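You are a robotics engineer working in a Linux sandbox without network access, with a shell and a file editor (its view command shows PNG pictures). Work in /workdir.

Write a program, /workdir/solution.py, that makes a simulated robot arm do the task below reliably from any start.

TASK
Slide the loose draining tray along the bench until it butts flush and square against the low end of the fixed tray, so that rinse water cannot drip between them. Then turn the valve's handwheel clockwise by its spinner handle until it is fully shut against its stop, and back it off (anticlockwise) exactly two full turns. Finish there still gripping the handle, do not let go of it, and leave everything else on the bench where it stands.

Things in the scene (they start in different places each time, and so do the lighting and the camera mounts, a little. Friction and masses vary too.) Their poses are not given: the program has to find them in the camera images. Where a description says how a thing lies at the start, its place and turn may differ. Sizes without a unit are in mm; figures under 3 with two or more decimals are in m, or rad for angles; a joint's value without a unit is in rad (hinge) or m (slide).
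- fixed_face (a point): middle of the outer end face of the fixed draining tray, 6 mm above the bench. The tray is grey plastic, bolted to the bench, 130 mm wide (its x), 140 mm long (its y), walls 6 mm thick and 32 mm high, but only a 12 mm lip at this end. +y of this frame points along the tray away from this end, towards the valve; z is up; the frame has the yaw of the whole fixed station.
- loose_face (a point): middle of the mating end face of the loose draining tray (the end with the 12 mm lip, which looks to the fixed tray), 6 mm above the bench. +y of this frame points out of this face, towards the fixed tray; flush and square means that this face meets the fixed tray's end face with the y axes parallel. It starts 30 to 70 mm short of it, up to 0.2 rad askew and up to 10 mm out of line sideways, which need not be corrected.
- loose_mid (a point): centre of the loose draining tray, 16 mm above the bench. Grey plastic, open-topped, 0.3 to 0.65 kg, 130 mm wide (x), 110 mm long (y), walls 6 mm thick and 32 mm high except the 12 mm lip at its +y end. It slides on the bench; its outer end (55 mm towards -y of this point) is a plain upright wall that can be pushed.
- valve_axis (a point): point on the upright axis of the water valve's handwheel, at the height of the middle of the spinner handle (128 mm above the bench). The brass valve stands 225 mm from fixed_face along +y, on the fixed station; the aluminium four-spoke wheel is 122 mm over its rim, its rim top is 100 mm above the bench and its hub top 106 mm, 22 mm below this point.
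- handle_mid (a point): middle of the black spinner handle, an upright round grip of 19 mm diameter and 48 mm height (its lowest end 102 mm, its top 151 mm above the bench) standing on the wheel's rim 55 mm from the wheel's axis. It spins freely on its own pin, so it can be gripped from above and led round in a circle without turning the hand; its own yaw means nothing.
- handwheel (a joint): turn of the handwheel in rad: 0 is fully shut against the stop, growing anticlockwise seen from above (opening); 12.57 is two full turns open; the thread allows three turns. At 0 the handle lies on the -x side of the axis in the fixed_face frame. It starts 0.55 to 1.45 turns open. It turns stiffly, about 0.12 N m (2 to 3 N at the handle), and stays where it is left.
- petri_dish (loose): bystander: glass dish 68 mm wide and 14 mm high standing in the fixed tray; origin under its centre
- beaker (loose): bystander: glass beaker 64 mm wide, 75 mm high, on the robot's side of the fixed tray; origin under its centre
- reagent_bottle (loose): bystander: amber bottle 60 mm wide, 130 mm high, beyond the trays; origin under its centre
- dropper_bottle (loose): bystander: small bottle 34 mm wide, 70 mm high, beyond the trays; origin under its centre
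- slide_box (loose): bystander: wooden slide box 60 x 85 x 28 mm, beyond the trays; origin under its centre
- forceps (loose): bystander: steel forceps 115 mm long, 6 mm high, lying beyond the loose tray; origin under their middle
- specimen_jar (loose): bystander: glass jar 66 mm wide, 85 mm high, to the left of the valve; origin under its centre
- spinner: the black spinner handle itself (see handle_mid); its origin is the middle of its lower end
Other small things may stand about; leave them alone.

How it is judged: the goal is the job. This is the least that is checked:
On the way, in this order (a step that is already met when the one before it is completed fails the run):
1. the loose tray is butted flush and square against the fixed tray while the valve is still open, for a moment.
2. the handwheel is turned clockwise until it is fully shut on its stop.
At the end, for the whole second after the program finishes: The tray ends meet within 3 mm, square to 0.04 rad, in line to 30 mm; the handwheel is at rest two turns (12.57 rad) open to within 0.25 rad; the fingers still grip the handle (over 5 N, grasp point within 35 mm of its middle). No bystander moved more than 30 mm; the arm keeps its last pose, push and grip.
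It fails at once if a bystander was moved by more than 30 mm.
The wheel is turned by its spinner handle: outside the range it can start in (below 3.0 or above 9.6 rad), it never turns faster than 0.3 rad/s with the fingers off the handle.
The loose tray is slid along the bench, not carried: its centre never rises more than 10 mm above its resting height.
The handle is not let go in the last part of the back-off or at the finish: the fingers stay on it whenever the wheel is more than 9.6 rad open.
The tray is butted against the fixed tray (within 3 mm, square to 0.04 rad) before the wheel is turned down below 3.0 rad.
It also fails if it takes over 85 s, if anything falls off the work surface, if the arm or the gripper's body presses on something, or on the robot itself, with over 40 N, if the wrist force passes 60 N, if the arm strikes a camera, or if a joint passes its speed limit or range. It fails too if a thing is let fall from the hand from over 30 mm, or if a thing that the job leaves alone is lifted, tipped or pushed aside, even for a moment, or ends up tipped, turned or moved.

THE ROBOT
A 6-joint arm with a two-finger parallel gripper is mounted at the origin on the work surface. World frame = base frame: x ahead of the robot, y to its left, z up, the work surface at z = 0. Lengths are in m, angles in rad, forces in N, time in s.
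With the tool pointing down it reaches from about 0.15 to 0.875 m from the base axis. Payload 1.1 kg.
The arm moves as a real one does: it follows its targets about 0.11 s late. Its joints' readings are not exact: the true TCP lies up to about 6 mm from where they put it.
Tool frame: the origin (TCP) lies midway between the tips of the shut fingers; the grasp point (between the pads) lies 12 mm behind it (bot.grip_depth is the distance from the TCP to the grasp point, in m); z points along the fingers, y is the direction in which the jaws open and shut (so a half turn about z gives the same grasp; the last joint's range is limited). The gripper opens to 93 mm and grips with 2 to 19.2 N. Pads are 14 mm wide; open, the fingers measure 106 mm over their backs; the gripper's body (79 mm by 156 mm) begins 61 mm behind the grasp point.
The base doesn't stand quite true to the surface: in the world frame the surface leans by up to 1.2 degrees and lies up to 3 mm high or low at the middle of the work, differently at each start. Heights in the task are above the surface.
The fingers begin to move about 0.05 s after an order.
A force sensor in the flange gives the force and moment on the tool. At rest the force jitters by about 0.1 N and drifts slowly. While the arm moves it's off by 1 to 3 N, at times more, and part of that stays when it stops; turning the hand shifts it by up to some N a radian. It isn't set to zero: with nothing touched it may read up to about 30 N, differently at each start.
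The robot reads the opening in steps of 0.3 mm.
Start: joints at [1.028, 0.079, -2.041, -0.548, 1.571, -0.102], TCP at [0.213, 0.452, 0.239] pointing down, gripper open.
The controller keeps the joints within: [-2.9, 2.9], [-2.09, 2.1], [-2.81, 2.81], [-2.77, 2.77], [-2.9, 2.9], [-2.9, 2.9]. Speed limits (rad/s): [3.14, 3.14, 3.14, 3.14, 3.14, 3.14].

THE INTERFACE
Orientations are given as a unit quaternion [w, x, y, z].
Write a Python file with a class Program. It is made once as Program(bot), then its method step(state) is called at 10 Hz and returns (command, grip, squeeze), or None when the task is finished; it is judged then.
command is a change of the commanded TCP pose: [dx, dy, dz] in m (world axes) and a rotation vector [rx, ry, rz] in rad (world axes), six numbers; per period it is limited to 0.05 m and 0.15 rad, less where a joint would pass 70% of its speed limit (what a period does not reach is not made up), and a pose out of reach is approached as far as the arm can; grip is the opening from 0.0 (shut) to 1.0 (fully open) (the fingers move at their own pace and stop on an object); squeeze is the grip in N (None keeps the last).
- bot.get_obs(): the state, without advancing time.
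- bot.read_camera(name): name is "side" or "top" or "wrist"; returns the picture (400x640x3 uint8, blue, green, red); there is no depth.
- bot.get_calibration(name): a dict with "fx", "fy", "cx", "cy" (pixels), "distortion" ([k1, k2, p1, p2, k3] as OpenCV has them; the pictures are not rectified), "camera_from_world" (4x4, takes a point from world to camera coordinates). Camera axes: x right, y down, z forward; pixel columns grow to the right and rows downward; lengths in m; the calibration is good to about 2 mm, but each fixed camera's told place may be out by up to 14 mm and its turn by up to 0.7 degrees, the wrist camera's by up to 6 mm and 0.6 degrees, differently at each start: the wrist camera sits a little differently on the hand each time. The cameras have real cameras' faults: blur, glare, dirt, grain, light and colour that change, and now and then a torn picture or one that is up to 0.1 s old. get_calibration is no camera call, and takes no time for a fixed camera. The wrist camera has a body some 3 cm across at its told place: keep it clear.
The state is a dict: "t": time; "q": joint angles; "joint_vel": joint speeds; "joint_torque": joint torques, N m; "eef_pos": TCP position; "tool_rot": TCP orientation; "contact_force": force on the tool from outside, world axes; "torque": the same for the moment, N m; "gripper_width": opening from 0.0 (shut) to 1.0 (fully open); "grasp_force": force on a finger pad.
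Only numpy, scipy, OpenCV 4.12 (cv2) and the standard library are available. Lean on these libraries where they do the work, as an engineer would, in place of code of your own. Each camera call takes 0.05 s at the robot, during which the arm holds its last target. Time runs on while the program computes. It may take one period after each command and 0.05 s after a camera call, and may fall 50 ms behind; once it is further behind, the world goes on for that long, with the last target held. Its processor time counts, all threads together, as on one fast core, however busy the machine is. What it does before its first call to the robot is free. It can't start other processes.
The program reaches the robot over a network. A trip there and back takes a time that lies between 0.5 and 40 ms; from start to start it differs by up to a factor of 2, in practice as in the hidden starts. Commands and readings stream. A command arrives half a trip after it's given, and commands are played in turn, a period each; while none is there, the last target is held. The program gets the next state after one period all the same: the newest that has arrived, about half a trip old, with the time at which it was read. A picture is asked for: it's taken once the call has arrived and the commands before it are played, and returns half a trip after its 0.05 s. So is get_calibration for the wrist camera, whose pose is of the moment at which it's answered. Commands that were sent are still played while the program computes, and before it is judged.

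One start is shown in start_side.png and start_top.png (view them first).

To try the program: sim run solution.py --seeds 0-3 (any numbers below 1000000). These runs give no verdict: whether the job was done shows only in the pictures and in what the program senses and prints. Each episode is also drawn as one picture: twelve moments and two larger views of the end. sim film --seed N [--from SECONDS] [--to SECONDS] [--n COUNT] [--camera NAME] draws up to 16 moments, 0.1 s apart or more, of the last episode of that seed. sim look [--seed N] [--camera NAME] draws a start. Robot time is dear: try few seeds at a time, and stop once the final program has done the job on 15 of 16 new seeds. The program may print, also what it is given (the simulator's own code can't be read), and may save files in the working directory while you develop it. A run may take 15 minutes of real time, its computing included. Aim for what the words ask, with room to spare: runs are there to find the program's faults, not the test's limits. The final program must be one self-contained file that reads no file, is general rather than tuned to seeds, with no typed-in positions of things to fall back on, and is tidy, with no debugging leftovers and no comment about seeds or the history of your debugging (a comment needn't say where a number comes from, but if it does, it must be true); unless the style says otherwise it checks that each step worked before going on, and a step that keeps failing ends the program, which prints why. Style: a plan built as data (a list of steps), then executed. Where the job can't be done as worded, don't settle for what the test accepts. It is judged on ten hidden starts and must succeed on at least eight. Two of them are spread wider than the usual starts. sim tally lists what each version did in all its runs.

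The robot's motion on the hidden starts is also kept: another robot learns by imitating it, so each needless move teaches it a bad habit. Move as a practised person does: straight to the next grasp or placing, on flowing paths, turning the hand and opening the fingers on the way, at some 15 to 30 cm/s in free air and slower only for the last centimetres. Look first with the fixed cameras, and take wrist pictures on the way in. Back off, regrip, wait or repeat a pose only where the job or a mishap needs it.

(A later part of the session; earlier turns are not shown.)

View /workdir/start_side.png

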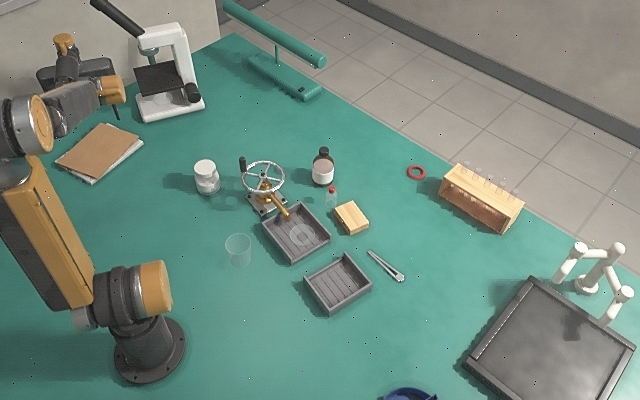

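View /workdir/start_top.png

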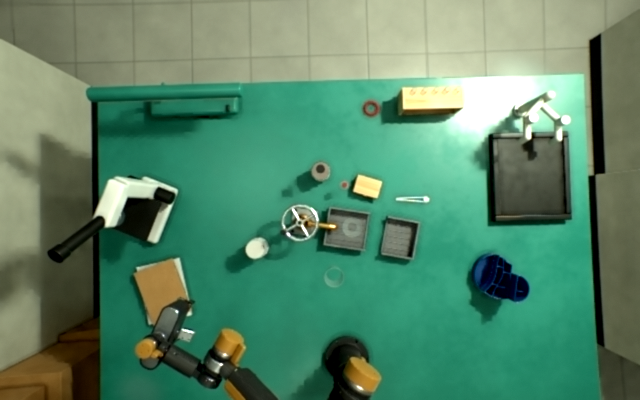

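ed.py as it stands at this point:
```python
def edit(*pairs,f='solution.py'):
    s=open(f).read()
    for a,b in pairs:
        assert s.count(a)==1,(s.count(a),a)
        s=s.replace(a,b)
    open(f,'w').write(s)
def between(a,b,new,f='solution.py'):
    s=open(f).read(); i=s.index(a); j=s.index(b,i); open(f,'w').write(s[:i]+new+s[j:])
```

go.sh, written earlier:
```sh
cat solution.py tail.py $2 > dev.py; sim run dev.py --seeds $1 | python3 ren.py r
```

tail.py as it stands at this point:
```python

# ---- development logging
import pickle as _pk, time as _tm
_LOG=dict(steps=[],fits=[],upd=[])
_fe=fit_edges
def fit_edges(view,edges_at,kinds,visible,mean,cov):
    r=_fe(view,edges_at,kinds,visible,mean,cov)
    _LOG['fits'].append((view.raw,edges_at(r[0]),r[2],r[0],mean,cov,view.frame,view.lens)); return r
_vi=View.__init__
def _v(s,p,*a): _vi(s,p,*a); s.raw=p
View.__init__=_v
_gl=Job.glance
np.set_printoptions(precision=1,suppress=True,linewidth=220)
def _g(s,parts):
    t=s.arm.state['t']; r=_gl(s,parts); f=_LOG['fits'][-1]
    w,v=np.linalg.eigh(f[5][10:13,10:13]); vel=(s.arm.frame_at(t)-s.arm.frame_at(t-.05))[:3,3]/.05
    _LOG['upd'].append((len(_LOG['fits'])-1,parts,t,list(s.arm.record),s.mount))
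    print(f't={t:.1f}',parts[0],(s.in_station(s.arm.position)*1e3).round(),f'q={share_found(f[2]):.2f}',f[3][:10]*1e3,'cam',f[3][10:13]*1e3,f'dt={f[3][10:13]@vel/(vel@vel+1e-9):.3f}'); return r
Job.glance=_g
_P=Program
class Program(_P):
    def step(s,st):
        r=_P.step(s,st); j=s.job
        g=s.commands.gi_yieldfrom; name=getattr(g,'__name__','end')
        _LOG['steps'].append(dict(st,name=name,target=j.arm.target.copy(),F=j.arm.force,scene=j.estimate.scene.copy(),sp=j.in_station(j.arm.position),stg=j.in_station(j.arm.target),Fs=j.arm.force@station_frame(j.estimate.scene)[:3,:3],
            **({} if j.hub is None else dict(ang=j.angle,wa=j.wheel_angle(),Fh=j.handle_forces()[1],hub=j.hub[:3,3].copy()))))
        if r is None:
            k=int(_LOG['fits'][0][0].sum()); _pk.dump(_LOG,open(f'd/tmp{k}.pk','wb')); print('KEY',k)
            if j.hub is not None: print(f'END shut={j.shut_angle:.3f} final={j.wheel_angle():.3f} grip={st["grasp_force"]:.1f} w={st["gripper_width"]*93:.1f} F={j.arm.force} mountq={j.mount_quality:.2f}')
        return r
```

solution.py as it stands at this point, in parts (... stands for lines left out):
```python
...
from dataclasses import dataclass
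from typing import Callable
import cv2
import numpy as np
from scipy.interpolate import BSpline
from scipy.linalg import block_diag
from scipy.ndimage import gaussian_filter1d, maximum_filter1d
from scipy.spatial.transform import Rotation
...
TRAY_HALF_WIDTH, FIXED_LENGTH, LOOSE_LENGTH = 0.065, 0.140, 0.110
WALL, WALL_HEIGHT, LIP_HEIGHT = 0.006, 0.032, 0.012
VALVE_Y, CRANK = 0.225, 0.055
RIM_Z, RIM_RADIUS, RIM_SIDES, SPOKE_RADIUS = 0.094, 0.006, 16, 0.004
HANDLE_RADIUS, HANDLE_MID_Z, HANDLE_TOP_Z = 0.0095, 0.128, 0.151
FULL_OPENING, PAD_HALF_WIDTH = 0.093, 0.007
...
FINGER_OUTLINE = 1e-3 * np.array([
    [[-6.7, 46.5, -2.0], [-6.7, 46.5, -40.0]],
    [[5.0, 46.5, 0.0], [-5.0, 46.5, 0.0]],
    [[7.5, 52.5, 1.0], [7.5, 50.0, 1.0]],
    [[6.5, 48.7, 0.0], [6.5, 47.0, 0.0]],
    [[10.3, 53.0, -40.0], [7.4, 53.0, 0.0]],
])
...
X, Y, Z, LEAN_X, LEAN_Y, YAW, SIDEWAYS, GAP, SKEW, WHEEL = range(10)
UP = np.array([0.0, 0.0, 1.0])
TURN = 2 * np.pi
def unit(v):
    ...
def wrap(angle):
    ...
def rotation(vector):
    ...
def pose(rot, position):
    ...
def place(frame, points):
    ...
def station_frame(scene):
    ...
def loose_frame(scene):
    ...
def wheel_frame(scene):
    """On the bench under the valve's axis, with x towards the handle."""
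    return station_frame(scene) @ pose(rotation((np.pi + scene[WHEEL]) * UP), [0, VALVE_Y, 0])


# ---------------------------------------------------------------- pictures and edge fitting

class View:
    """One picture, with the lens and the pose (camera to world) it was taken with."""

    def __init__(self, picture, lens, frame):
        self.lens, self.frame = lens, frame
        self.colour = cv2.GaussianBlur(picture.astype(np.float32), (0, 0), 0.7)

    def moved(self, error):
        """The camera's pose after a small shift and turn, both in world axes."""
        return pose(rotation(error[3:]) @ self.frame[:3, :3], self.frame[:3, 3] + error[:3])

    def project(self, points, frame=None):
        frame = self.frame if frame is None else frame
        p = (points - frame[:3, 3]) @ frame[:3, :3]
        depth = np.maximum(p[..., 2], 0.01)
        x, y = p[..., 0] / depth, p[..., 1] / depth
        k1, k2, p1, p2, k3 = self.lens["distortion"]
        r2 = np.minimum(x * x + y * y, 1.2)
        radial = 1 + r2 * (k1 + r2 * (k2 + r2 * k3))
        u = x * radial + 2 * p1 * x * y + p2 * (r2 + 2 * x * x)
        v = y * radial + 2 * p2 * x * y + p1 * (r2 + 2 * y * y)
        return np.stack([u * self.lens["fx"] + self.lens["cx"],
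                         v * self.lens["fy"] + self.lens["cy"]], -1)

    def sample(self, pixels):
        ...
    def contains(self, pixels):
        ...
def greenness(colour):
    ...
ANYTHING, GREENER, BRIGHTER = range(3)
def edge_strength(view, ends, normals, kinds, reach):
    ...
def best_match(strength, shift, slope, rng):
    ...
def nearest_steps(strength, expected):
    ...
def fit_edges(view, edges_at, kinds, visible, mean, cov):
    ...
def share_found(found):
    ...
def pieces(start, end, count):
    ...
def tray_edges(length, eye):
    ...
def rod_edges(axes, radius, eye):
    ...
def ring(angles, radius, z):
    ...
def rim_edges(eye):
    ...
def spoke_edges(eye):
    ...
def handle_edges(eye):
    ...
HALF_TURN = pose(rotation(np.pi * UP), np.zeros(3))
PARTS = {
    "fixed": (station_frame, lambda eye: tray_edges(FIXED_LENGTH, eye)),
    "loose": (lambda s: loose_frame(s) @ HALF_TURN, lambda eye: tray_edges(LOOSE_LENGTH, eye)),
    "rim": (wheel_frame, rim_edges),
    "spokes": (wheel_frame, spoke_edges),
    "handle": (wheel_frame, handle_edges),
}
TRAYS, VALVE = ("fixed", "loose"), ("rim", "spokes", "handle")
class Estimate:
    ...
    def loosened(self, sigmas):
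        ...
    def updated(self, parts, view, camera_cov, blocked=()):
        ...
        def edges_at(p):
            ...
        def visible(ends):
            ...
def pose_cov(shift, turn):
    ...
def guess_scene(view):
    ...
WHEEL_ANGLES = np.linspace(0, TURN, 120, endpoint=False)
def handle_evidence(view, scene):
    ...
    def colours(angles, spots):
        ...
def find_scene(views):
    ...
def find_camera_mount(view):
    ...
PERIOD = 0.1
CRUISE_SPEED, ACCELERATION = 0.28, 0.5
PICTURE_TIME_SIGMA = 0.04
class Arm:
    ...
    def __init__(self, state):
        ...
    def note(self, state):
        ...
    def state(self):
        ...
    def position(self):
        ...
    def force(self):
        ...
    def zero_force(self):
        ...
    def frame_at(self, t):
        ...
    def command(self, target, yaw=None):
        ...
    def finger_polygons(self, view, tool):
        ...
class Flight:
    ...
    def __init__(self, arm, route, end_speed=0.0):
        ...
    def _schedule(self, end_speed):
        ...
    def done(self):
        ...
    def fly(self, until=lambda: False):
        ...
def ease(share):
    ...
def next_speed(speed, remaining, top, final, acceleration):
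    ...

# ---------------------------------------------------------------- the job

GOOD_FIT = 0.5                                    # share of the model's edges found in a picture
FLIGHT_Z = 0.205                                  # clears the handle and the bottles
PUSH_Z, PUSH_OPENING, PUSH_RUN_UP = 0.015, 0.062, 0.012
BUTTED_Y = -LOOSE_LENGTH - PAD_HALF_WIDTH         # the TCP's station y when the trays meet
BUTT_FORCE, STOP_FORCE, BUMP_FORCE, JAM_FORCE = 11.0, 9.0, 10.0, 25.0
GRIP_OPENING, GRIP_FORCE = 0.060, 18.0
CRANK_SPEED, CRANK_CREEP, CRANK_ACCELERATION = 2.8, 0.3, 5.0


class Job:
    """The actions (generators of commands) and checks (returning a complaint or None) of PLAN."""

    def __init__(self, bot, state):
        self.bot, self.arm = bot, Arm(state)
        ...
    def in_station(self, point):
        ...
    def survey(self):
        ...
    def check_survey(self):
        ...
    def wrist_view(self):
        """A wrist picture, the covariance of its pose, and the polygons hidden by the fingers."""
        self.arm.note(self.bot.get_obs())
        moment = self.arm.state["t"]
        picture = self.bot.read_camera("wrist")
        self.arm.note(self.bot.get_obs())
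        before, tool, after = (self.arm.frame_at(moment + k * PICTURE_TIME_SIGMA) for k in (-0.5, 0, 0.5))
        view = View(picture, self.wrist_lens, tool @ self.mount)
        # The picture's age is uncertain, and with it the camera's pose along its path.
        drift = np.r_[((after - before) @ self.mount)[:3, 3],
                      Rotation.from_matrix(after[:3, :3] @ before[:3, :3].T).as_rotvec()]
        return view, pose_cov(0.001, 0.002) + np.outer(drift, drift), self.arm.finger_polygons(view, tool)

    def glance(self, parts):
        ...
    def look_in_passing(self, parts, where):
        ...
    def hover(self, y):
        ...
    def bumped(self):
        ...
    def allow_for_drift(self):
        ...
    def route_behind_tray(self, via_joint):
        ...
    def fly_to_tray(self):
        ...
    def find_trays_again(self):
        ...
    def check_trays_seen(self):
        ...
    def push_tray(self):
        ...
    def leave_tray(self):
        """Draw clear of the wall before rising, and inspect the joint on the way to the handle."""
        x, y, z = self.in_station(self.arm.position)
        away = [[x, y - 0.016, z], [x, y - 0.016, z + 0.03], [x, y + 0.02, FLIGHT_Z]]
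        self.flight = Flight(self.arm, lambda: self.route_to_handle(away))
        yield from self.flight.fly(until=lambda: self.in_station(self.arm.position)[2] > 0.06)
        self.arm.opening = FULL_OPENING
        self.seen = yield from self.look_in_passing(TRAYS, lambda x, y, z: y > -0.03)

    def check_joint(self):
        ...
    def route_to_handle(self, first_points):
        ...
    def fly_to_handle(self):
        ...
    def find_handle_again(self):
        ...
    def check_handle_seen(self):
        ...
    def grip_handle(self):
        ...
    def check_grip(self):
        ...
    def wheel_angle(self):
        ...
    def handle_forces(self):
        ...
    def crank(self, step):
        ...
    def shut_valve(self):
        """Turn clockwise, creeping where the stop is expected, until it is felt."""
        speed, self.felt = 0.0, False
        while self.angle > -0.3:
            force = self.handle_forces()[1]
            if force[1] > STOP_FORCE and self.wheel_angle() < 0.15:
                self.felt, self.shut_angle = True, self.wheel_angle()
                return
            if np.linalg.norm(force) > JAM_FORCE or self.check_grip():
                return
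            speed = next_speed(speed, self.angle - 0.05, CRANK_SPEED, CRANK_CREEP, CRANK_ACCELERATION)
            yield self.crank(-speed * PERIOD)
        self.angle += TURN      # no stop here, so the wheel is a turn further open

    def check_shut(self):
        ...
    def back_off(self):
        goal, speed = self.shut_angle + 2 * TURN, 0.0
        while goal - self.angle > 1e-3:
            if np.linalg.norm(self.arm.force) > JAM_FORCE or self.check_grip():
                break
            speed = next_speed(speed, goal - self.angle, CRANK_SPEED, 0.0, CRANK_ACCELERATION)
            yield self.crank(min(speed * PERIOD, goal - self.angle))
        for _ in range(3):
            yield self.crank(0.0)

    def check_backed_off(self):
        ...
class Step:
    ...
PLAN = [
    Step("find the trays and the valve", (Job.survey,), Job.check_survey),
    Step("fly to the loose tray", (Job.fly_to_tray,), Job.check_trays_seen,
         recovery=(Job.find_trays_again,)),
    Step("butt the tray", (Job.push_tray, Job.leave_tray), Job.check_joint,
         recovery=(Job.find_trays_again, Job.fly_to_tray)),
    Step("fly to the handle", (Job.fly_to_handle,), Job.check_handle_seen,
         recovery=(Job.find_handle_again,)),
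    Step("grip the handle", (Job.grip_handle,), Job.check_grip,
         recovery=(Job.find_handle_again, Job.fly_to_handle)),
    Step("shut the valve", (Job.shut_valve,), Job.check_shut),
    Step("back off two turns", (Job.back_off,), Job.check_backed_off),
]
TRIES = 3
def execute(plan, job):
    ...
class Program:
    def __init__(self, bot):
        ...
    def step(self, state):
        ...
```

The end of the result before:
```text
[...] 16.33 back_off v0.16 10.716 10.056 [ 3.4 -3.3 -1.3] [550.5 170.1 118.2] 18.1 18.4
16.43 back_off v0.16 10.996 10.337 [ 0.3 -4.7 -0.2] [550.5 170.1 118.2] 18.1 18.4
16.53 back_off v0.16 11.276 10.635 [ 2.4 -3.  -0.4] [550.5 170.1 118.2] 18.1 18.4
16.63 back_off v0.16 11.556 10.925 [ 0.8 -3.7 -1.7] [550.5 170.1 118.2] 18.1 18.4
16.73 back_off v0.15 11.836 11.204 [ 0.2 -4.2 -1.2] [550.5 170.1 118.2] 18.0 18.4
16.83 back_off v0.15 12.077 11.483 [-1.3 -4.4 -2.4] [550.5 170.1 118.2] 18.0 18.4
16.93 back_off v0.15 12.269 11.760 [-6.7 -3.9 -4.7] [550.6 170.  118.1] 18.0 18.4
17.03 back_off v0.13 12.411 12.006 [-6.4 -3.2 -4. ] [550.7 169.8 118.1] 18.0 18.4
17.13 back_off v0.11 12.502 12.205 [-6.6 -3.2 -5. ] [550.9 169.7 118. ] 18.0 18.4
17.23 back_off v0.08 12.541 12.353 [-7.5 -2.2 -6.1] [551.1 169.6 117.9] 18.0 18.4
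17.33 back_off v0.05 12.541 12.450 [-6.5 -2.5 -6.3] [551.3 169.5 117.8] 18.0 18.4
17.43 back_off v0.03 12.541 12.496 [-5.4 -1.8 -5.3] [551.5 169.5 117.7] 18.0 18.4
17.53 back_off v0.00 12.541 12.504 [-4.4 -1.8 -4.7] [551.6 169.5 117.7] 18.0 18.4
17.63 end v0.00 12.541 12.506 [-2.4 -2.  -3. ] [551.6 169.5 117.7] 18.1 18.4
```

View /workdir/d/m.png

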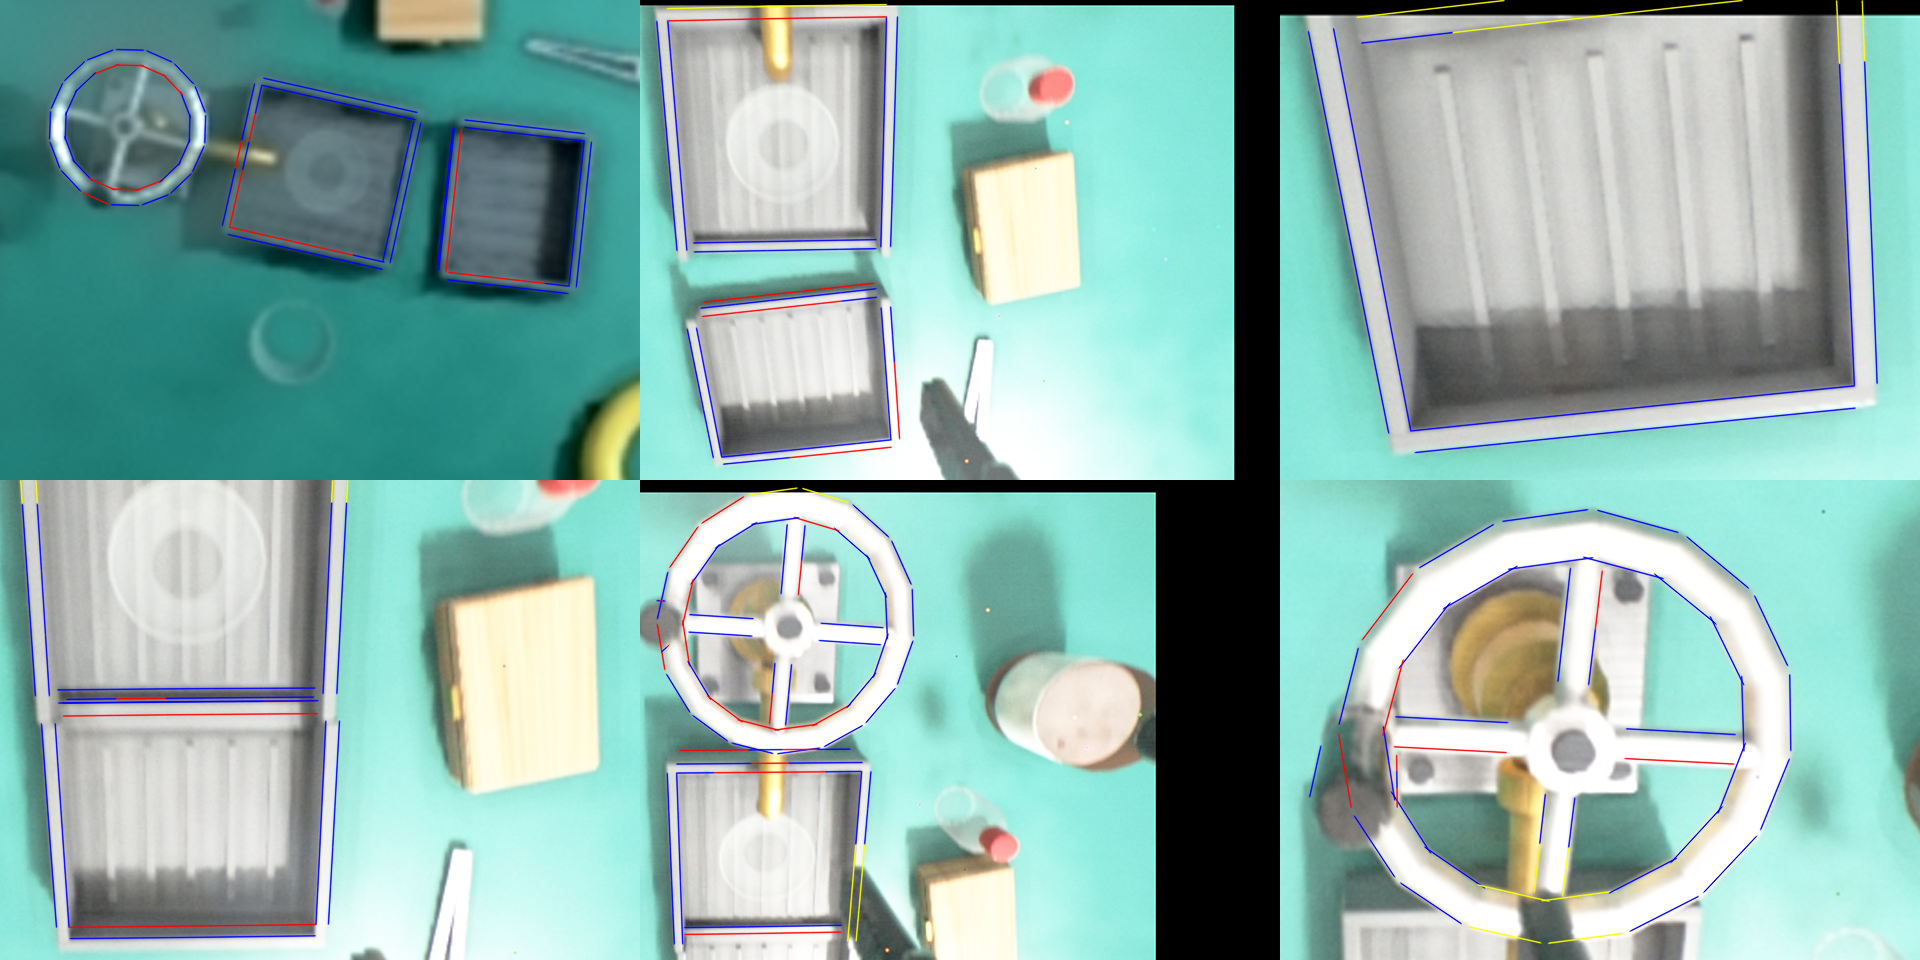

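```bash
cd /workdir; python3 - <<'E'
from ed import *
edit(("y < 0.02)","y < 0.04)"),("y > -0.03)","y > 0.015)"),("16, 0.004","16, 0.0045"),
("11.0, 9.0, 10.0, 25.0","11.0, 7.5, 10.0, 35.0"),
("2.8, 0.3, 5.0\n","2.8, 0.25, 5.0\nWIND_UP = 0.035                                   # rad by which the wheel's drag holds the hand back\n"),
("self.shut_angle + 2 * TURN, 0.0","self.shut_angle + 2 * TURN + WIND_UP, 0.0"),
("""        speed, self.felt = 0.0, False
""","""        speed, wheel, self.felt = 0.0, np.inf, False
"""),
("""            if force[1] > STOP_FORCE and self.wheel_angle() < 0.15:
                self.felt, self.shut_angle = True, self.wheel_angle()
""","""            stalled = wheel - self.wheel_angle() < 0.5 * CRANK_CREEP * PERIOD
            wheel = self.wheel_angle()
            if stalled and force[1] > STOP_FORCE and wheel < 0.15:
                self.felt, self.shut_angle = True, wheel
"""))
edit(("""        if r is None:
""","""        if r is None and j.hub is not None:
            j.estimate=j.estimate.loosened({WHEEL:.15,X:.003,Y:.003,Z:.002}); j.estimate.scene[WHEEL]=0; j.glance(('rim','spokes'))
            S=_LOG['steps']; P=[x for x in S if x['name']=='push_tray']
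            print('push end',P[-1]['sp']*1e3,'Fy',np.array([x['Fs'][1] for x in P[-14:]]),'maxF',[round(max(np.linalg.norm(x['F']) for x in S if x['name']==n),1) for n in('grip_handle','shut_valve','back_off') if any(x['name']==n for x in S)].__repr__().replace('np.float64',''),'q6',round(min(x['q'][5] for x in S),2))
        if r is None:
"""),f='tail.py')
E
cp d/r0.pk d/r100000.pk; sh go.sh 1-3; sh go.sh 11; sh go.sh 13
cat > sh2.py <<'E'
import sys,pickle,dbg
I=[]
for s in sys.argv[1:]:
    F=pickle.load(open(f'd/r{s}.pk','rb'))['fits'][3:]
    I+=[dbg.draw(f,(330,330)) for f in F]
    while len(I)%6: I.append(I[0]*0)
dbg.sheet(I,6)
E
python3 sh2.py 1 2 3 11 13
```

View /workdir/d/m.png

```text
seed 1: ran (18.2 s)
  peaks (forces smoothed over 0.04 s; joint_speed as a share of its limit): {'wrist_N': 21.15, 'joint_speed': 0.37}
  printed:
    t=2.3 fixed [ -6.  -1. 202.] q=0.71 [ 445.7   34.3   -2.4    1.     4.2  193.7   -1.    46.5  -28.9 3717.6] cam [-0.2  0.6  0.1] dt=-0.002
    t=3.4 fixed [  -4. -171.  115.] q=1.00 [ 448.4   24.6   -3.     0.6    8.   193.4   -0.8   46.5  -31.1 3717.6] cam [ 0.1 -0.1 -2.4] dt=0.016
    t=7.2 fixed [ 17.  34. 208.] q=0.67 [ 448.1   24.6   -3.1    1.5    7.8  195.8   -1.8   -0.3    0.3 3717.6] cam [ 0.4 -0.6 -0. ] dt=-0.002
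    t=7.8 rim [ 32. 169. 213.] q=0.69 [ 448.1   24.5   -3.1   -5.1   20.6  193.2   -1.4   -0.3    0.1 3733.3] cam [-0.2  1.  -0.2] dt=0.004
    t=8.4 rim [ 45. 252. 189.] q=0.72 [ 448.3   26.2   -2.6   -5.2   18.9  192.8   -1.4   -0.3    0.8 3732.7] cam [-0.1  0.1 -0.5] dt=0.003
    Done: trays butted, valve shut and backed off two turns, handle held.
    t=16.8 rim [-54. 223. 121.] q=0.74 [448.7  28.   -3.   -5.7  19.7 193.1  -1.4  -0.3   0.4  25.3] cam [-0.  -0.1  0. ] dt=0.110
    push end [  -0.2 -111.4   16.2] Fy [-0.7 -2.6 -2.3 -2.5 -1.3 -1.7 -1.5 -1.6 -2.1 -2.2 -1.7 -0.8 -4.9 -9.3] maxF [(1.8), (8.8), (21.6)] q6 -2.17
    END shut=0.000 final=12.578 grip=18.1 w=18.7 F=[-4.7  2.2 -0. ] mountq=0.91
seed 2: ran (18.78 s)
  peaks (forces smoothed over 0.04 s; joint_speed as a share of its limit): {'wrist_N': 20.73, 'joint_speed': 0.25}
  printed:
    t=2.3 fixed [ -2.  33. 207.] q=0.81 [ 489.6   37.1   -6.2    7.8   -2.6 -182.3   10.9   41.3 -166.1  104.7] cam [-0.6  2.6  0.5] dt=-0.010
    t=3.5 fixed [  -9. -175.  116.] q=1.00 [ 491.8   31.4   -6.6    8.9   -0.8 -182.8   11.3   41.4 -172.7  104.7] cam [-0.1 -0.1 -1.7] dt=0.011
    t=7.0 fixed [-20.  54. 212.] q=0.78 [ 491.6   31.4   -6.9    8.4   -0.3 -182.3    9.9    0.3    2.   104.7] cam [0.1 5.4 0.8] dt=0.020
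    t=7.6 rim [-47. 181. 206.] q=0.67 [ 491.5   31.3   -6.4   10.2    0.7 -182.2    9.9    0.3    1.5  117.6] cam [-0.2  5.8 -0.9] dt=0.023
    t=7.9 rim [-55. 219. 188.] q=0.65 [ 491.9   29.8   -6.4   10.8    1.7 -182.2    9.9    0.4    1.   115.4] cam [-0.1  1.5 -1.2] dt=0.017
    Done: trays butted, valve shut and backed off two turns, handle held.
    t=17.4 rim [-55. 226. 120.] q=0.68 [ 491.9   29.7   -6.2   10.6    1.9 -182.1    9.9    0.3    1.    -9.1] cam [-0.  0. -0.] dt=-0.002
    push end [  11.7 -116.9   16. ] Fy [-0.1 -0.1 -1.  -0.7  0.6 -0.3 -1.4 -0.6 -1.7 -1.5 -0.7 -2.  -2.8 -8.1] maxF [(1.7), (11.1), (20.8)] q6 -1.8
    END shut=-0.004 final=12.568 grip=18.0 w=18.4 F=[-4.4  3.6  4.2] mountq=0.84
seed 3: ran (18.8 s)
  peaks (forces smoothed over 0.04 s; joint_speed as a share of its limit): {'wrist_N': 22.61, 'joint_speed': 0.33}
  printed:
    t=2.4 fixed [ -5.  -8. 209.] q=0.82 [ 437.3    7.7   -9.7    1.1   -2.    35.6   -0.7   52.7 -133.5 5183.6] cam [ 1.2 -5.5 -0. ] dt=0.021
    t=3.5 fixed [ -15. -193.  114.] q=1.00 [ 437.7    9.9   -9.5    1.2   -1.6   35.5   -0.6   52.7 -135.6 5183.6] cam [-0.1 -0.2 -1.6] dt=0.010
    t=7.2 fixed [-10.  53. 210.] q=0.67 [ 437.3    9.7   -9.8    1.2   -1.3   35.6   -2.2   -1.7   -0.7 5183.6] cam [-0.2  4.6  0.7] dt=0.017
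    t=7.8 rim [-19. 190. 211.] q=0.60 [ 437.3    9.4   -9.4    0.9   -1.4   35.7   -2.2   -1.8   -0.7 5185.7] cam [-0.7  6.4 -0.4] dt=0.023
    t=8.4 rim [-25. 274. 188.] q=0.67 [ 438.1    8.3   -9.2    1.4   -0.2   35.9   -2.2   -1.8   -1.  5181.6] cam [-0.3  2.  -1.9] dt=0.023
    Done: trays butted, valve shut and backed off two turns, handle held.
    t=17.4 rim [-55. 225. 120.] q=0.73 [438.3   8.1  -9.    1.3  -0.2  35.8  -2.2  -1.8  -1.   25.2] cam [-0.  0. -0.] dt=-0.017
    push end [  -0.4 -116.5   16.1] Fy [ -0.3  -0.3   0.1  -2.3  -1.4  -2.3  -0.6  -0.8  -0.2  -1.4  -1.9  -1.7  -7.  -10.4] maxF [(2.1), (21.9), (20.3)] q6 -2.12
    END shut=-0.017 final=12.565 grip=18.0 w=18.4 F=[-5.   2.7  3.5] mountq=0.81
seed 1 drawn, picture: /workdir/pics/film_23_1.png
seed 2 drawn, picture: /workdir/pics/film_23_2.png
seed 3 drawn, picture: /workdir/pics/film_23_3.png
3 run
seed 11: ran (24.62 s)
  peaks (forces smoothed over 0.04 s; joint_speed as a share of its limit): {'wrist_N': 22.17, 'joint_speed': 0.28}
  printed:
    t=2.8 fixed [-15.  12. 206.] q=0.81 [ 424.9 -149.4   -6.3   -2.8   -0.8 -210.3    1.1   33.2 -140.5  994.8] cam [-0.1  1.   0.3] dt=-0.004
    t=3.9 fixed [ -15. -167.  114.] q=1.00 [ 425.4 -154.3   -6.4   -2.5   -1.2 -210.5    1.3   33.2 -143.3  994.8] cam [-0.1 -0.2 -2.5] dt=0.016
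    t=7.5 fixed [-15.  59. 213.] q=0.67 [ 425.8 -154.1   -7.3   -2.4   -1.4 -209.1   -0.9    3.7   -1.1  994.8] cam [-0.3 -0.4  0.3] dt=-0.002
    butt the tray, try 1: gap 3.7 mm, skew -0.001 rad, -1 mm out of line
    t=8.4 fixed [  0.   1. 236.] q=0.78 [ 425.4 -154.2   -7.4   -3.    -1.9 -208.7   -0.9    0.7   -1.2  994.8] cam [0.  0.1 0.2] dt=-0.001
    t=9.6 fixed [  -1. -135.  129.] q=0.78 [ 425.5 -153.9   -7.4   -2.3   -2.3 -208.7   -1.     0.9   -0.7  994.8] cam [-0.2 -1.  -3. ] dt=0.018
    t=12.8 fixed [-16.  59. 213.] q=0.71 [ 425.8 -154.    -7.5   -3.3   -2.  -208.5   -1.     0.7   -0.9  994.8] cam [-0.3 -0.5  0. ] dt=-0.002
    t=13.3 rim [-27. 170. 199.] q=0.55 [ 425.7 -154.1   -7.1   -5.3   -4.3 -207.6   -1.1    0.7   -1.2 1031.4] cam [ 0.5  4.2 -1.9] dt=0.025
    t=13.5 rim [-28. 178. 190.] q=0.59 [ 425.5 -155.6   -6.9   -5.3   -4.8 -207.7   -1.1    0.7   -1.1 1032.3] cam [ 0.2  0.7 -0.8] dt=0.014
    Done: trays butted, valve shut and backed off two turns, handle held.
    t=23.2 rim [-55. 224. 120.] q=0.73 [ 425.9 -156.3   -6.8   -5.4   -4.2 -207.6   -1.1    0.7   -1.3   18.4] cam [-0.   0.1 -0. ] dt=-0.017
    push end [  -0.7 -117.7   15.5] Fy [-10.5   0.6   1.4  -0.7  -0.3  -0.7   0.8   0.   -0.1   0.4   0.   -0.5  -5.4 -10. ] maxF [(1.6), (13.1), (20.2)] q6 -2.17
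    END shut=-0.005 final=12.572 grip=18.0 w=18.4 F=[-4.5  2.2  5.7] mountq=0.91
seed 11 drawn, picture: /workdir/pics/film_24_11.png
1 run
seed 13: ran (19.51 s)
  peaks (forces smoothed over 0.04 s; joint_speed as a share of its limit): {'wrist_N': 21.54, 'joint_speed': 0.26}
  printed:
    t=2.7 fixed [-18.  25. 207.] q=0.84 [ 616.3  -13.    -6.6    5.6    6.8 -107.6    2.    32.9 -190.3 1361.4] cam [-0.3  0.9  0.3] dt=-0.003
    t=3.9 fixed [ -21. -167.  113.] q=1.00 [ 618.3  -17.6   -6.7    6.7    8.1 -108.     2.2   33.  -193.9 1361.4] cam [-0.1 -0.3 -3.4] dt=0.022
    t=7.4 fixed [ -5.  53. 213.] q=0.72 [ 618.2  -17.7   -6.8    6.9   10.4 -106.9   -0.6    0.3    2.  1361.4] cam [0.3 4.4 0.5] dt=0.016
    t=8.0 rim [-12. 163. 197.] q=0.74 [ 618.3  -18.1   -6.8    6.8   15.7 -108.6   -0.4    0.3    2.3 1358.1] cam [ 0.1  2.6 -1.1] dt=0.016
    t=8.2 rim [-12. 170. 189.] q=0.78 [ 618.2  -18.8   -6.7    6.7   15.  -108.8   -0.4    0.3    2.6 1358.5] cam [ 0.1  0.3 -0.2] dt=0.004
    Done: trays butted, valve shut and backed off two turns, handle held.
    t=18.1 rim [-55. 225. 121.] q=0.68 [ 618.8  -19.4   -7.3    6.7   14.9 -108.8   -0.4    0.3    2.6    6.5] cam [-0.1  0.1  0.1] dt=-0.035
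    push end [   1.8 -118.1   15.3] Fy [-0.1  0.  -1.8  0.3  0.6 -1.9 -0.2 -0.4 -0.8 -0.5 -0.6 -3.1 -6.2 -8.8] maxF [(1.4), (14.8), (22.7)] q6 -1.86
    END shut=-0.015 final=12.574 grip=18.1 w=18.4 F=[-3.5  2.4  1.9] mountq=0.91
seed 13 drawn, picture: /workdir/pics/film_25_13.png
1 run
```

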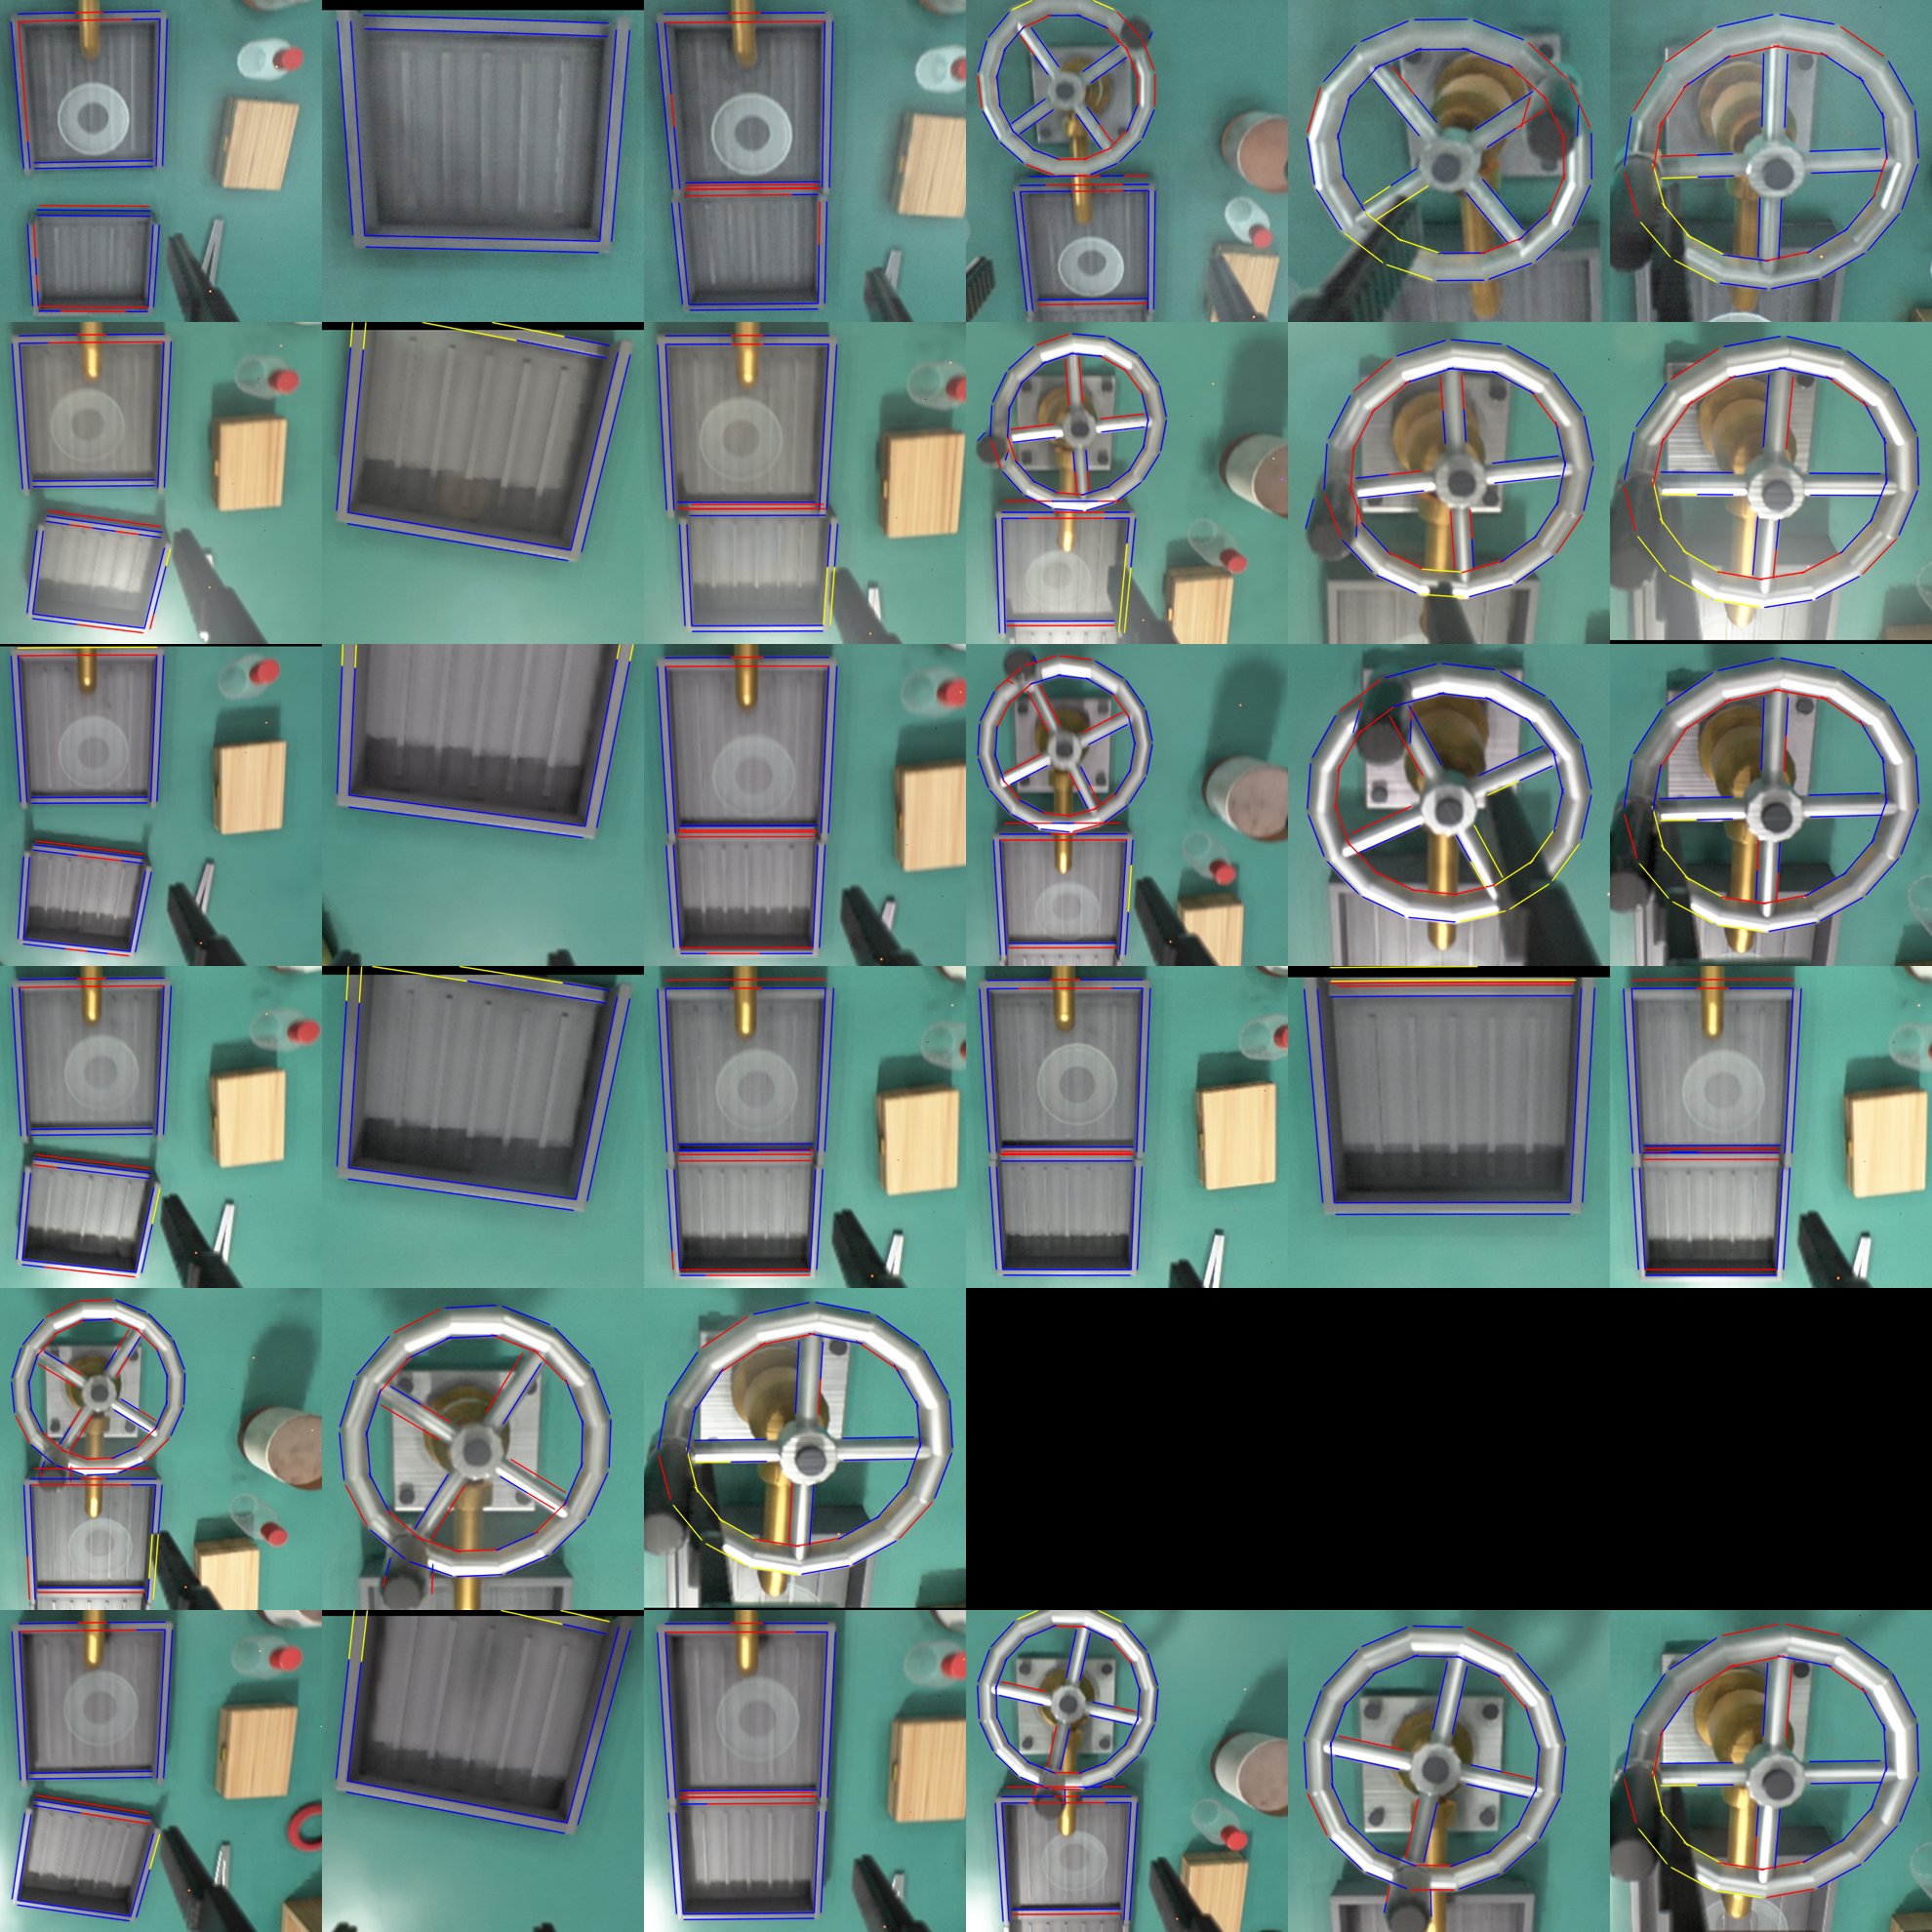

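```bash
cd /workdir; python3 - <<'E'
from ed import *
edit(('''    """One picture, with the lens and the pose (camera to world) it was taken with."""

    def __init__(self, picture, lens, frame):
        self.lens, self.frame = lens, frame
''','''    """One picture, with the lens, pose (camera to world) and velocity it was taken with."""

    def __init__(self, picture, lens, frame, velocity=(0, 0, 0)):
        self.lens, self.frame = lens, frame
        self.sweep = READOUT_TIME * np.dot(velocity, frame[:3, :3]) * lens["fy"] / len(picture)
'''),
("""        depth = np.maximum(p[..., 2], 0.01)
""","""        p = p - self.sweep * (p[..., 1:2] / np.maximum(p[..., 2:], 0.01))      # rolling shutter
        depth = np.maximum(p[..., 2], 0.01)
"""),
("class View:","READOUT_TIME = 0.02      # s from a picture's first row to its last\n\n\nclass View:"),
("""        view = View(picture, self.wrist_lens, tool @ self.mount)
""",""),
("""        return view, pose_cov(0.001""","""        view = View(picture, self.wrist_lens, tool @ self.mount, drift[:3] / PICTURE_TIME_SIGMA)
        return view, pose_cov(0.001"""))
E
cat > t3.py <<'E'
import solution as M,dbg,pickle,time,numpy as np,cv2,sys
np.set_printoptions(precision=1,suppress=True,linewidth=200)
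def load(s):
    L=pickle.load(open(f'd/r{s}.pk','rb'));R=[]
    for k,parts,t,rec,mount in L['upd']:
        im,_,_,res,mean,cov,frame,lens=L['fits'][k]
        a=M.Arm(rec[0]);a.record=rec;t=rec[-2]['t']
        v=((a.frame_at(t+.02)-a.frame_at(t-.02))@mount)[:3,3]/.04
        R.append((im,mean,cov,frame,lens,v,parts,a,mount))
    return R
def fit(r,est=None):
    im,mean,cov,frame,lens,v,parts,a,mount=r
    V=M.View(im,lens,frame,v)
    return (est or M.Estimate(mean[:10],cov[:10,:10])).updated(parts,V,cov[10:,10:],a.finger_polygons(V,frame@np.linalg.inv(mount)))
if __name__=='__main__':
  D=[load(s) for s in(0,1,2,3,11,13)]
  for T in(-.03,-.015,0,.01,.02,.03,.04,.05):
    M.READOUT_TIME=T
    for k in(0,2,3):
        E=[fit(R[k],M.Estimate(R[k][1][:10],R[k][2][:10,:10]).loosened({M.GAP:.004,M.Z:.002,M.LEAN_X:.005})) for R in D]
        print(T,k,round(np.mean([e.quality for e in E]),3),np.array([e.scene[M.GAP]*1e3 for e in E]) if k<3 else '',end=' | ')
    print()
  dbg.sheet([cv2.resize(R[2][0][:,170:470],None,fx=2,fy=2) for R in D],3)
E
python3 t3.py
```

View /workdir/d/m.png

```text
-0.03 0 0.765 [32.3 46.5 40.1 51.6 32.1 31.2] | -0.03 2 0.692 [-5.8  5.8  2.5  3.7  4.1  2.8] | -0.03 3 0.644  | 
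-0.015 0 0.788 [32.7 51.2 40.7 51.8 32.5 32.2] | -0.015 2 0.697 [-5.9  0.4  1.1  4.   3.7  1.1] | -0.015 3 0.674  | 
0 0 0.806 [33.1 52.  41.3 52.8 33.3 32.9] | 0 2 0.717 [-6.1 -0.3  0.4  3.9  4.3  0.2] | 0 3 0.691  | 
0.01 0 0.801 [33.5 52.5 41.6 53.2 33.5 33.2] | 0.01 2 0.722 [-0.4 -1.7 -0.2  3.6  4.   4.5] | 0.01 3 0.694  | 
0.02 0 0.795 [34.  52.8 42.  53.9 33.8 33.6] | 0.02 2 0.739 [-5.6 -3.4 -1.1  4.5 -1.6 -1.8] | 0.02 3 0.697  | 
0.03 0 0.761 [34.9 47.6 42.5 54.6 34.5 33.9] | 0.03 2 0.706 [-5.6 -5.2 -3.4  4.2 -3.7  2.6] | 0.03 3 0.681  | 
0.04 0 0.708 [35.8 53.6 38.1 55.7 35.1 38.9] | 0.04 2 0.696 [-5.7 -7.6 -4.7 -1.9 -4.8 -1.3] | 0.04 3 0.642  | 
0.05 0 0.701 [38.5 54.1 41.1 57.6 43.1 40.7] | 0.05 2 0.715 [ 1.4 -8.1 -6.3 -6.5 -1.8 -1.5] | 0.05 3 0.6  |
```

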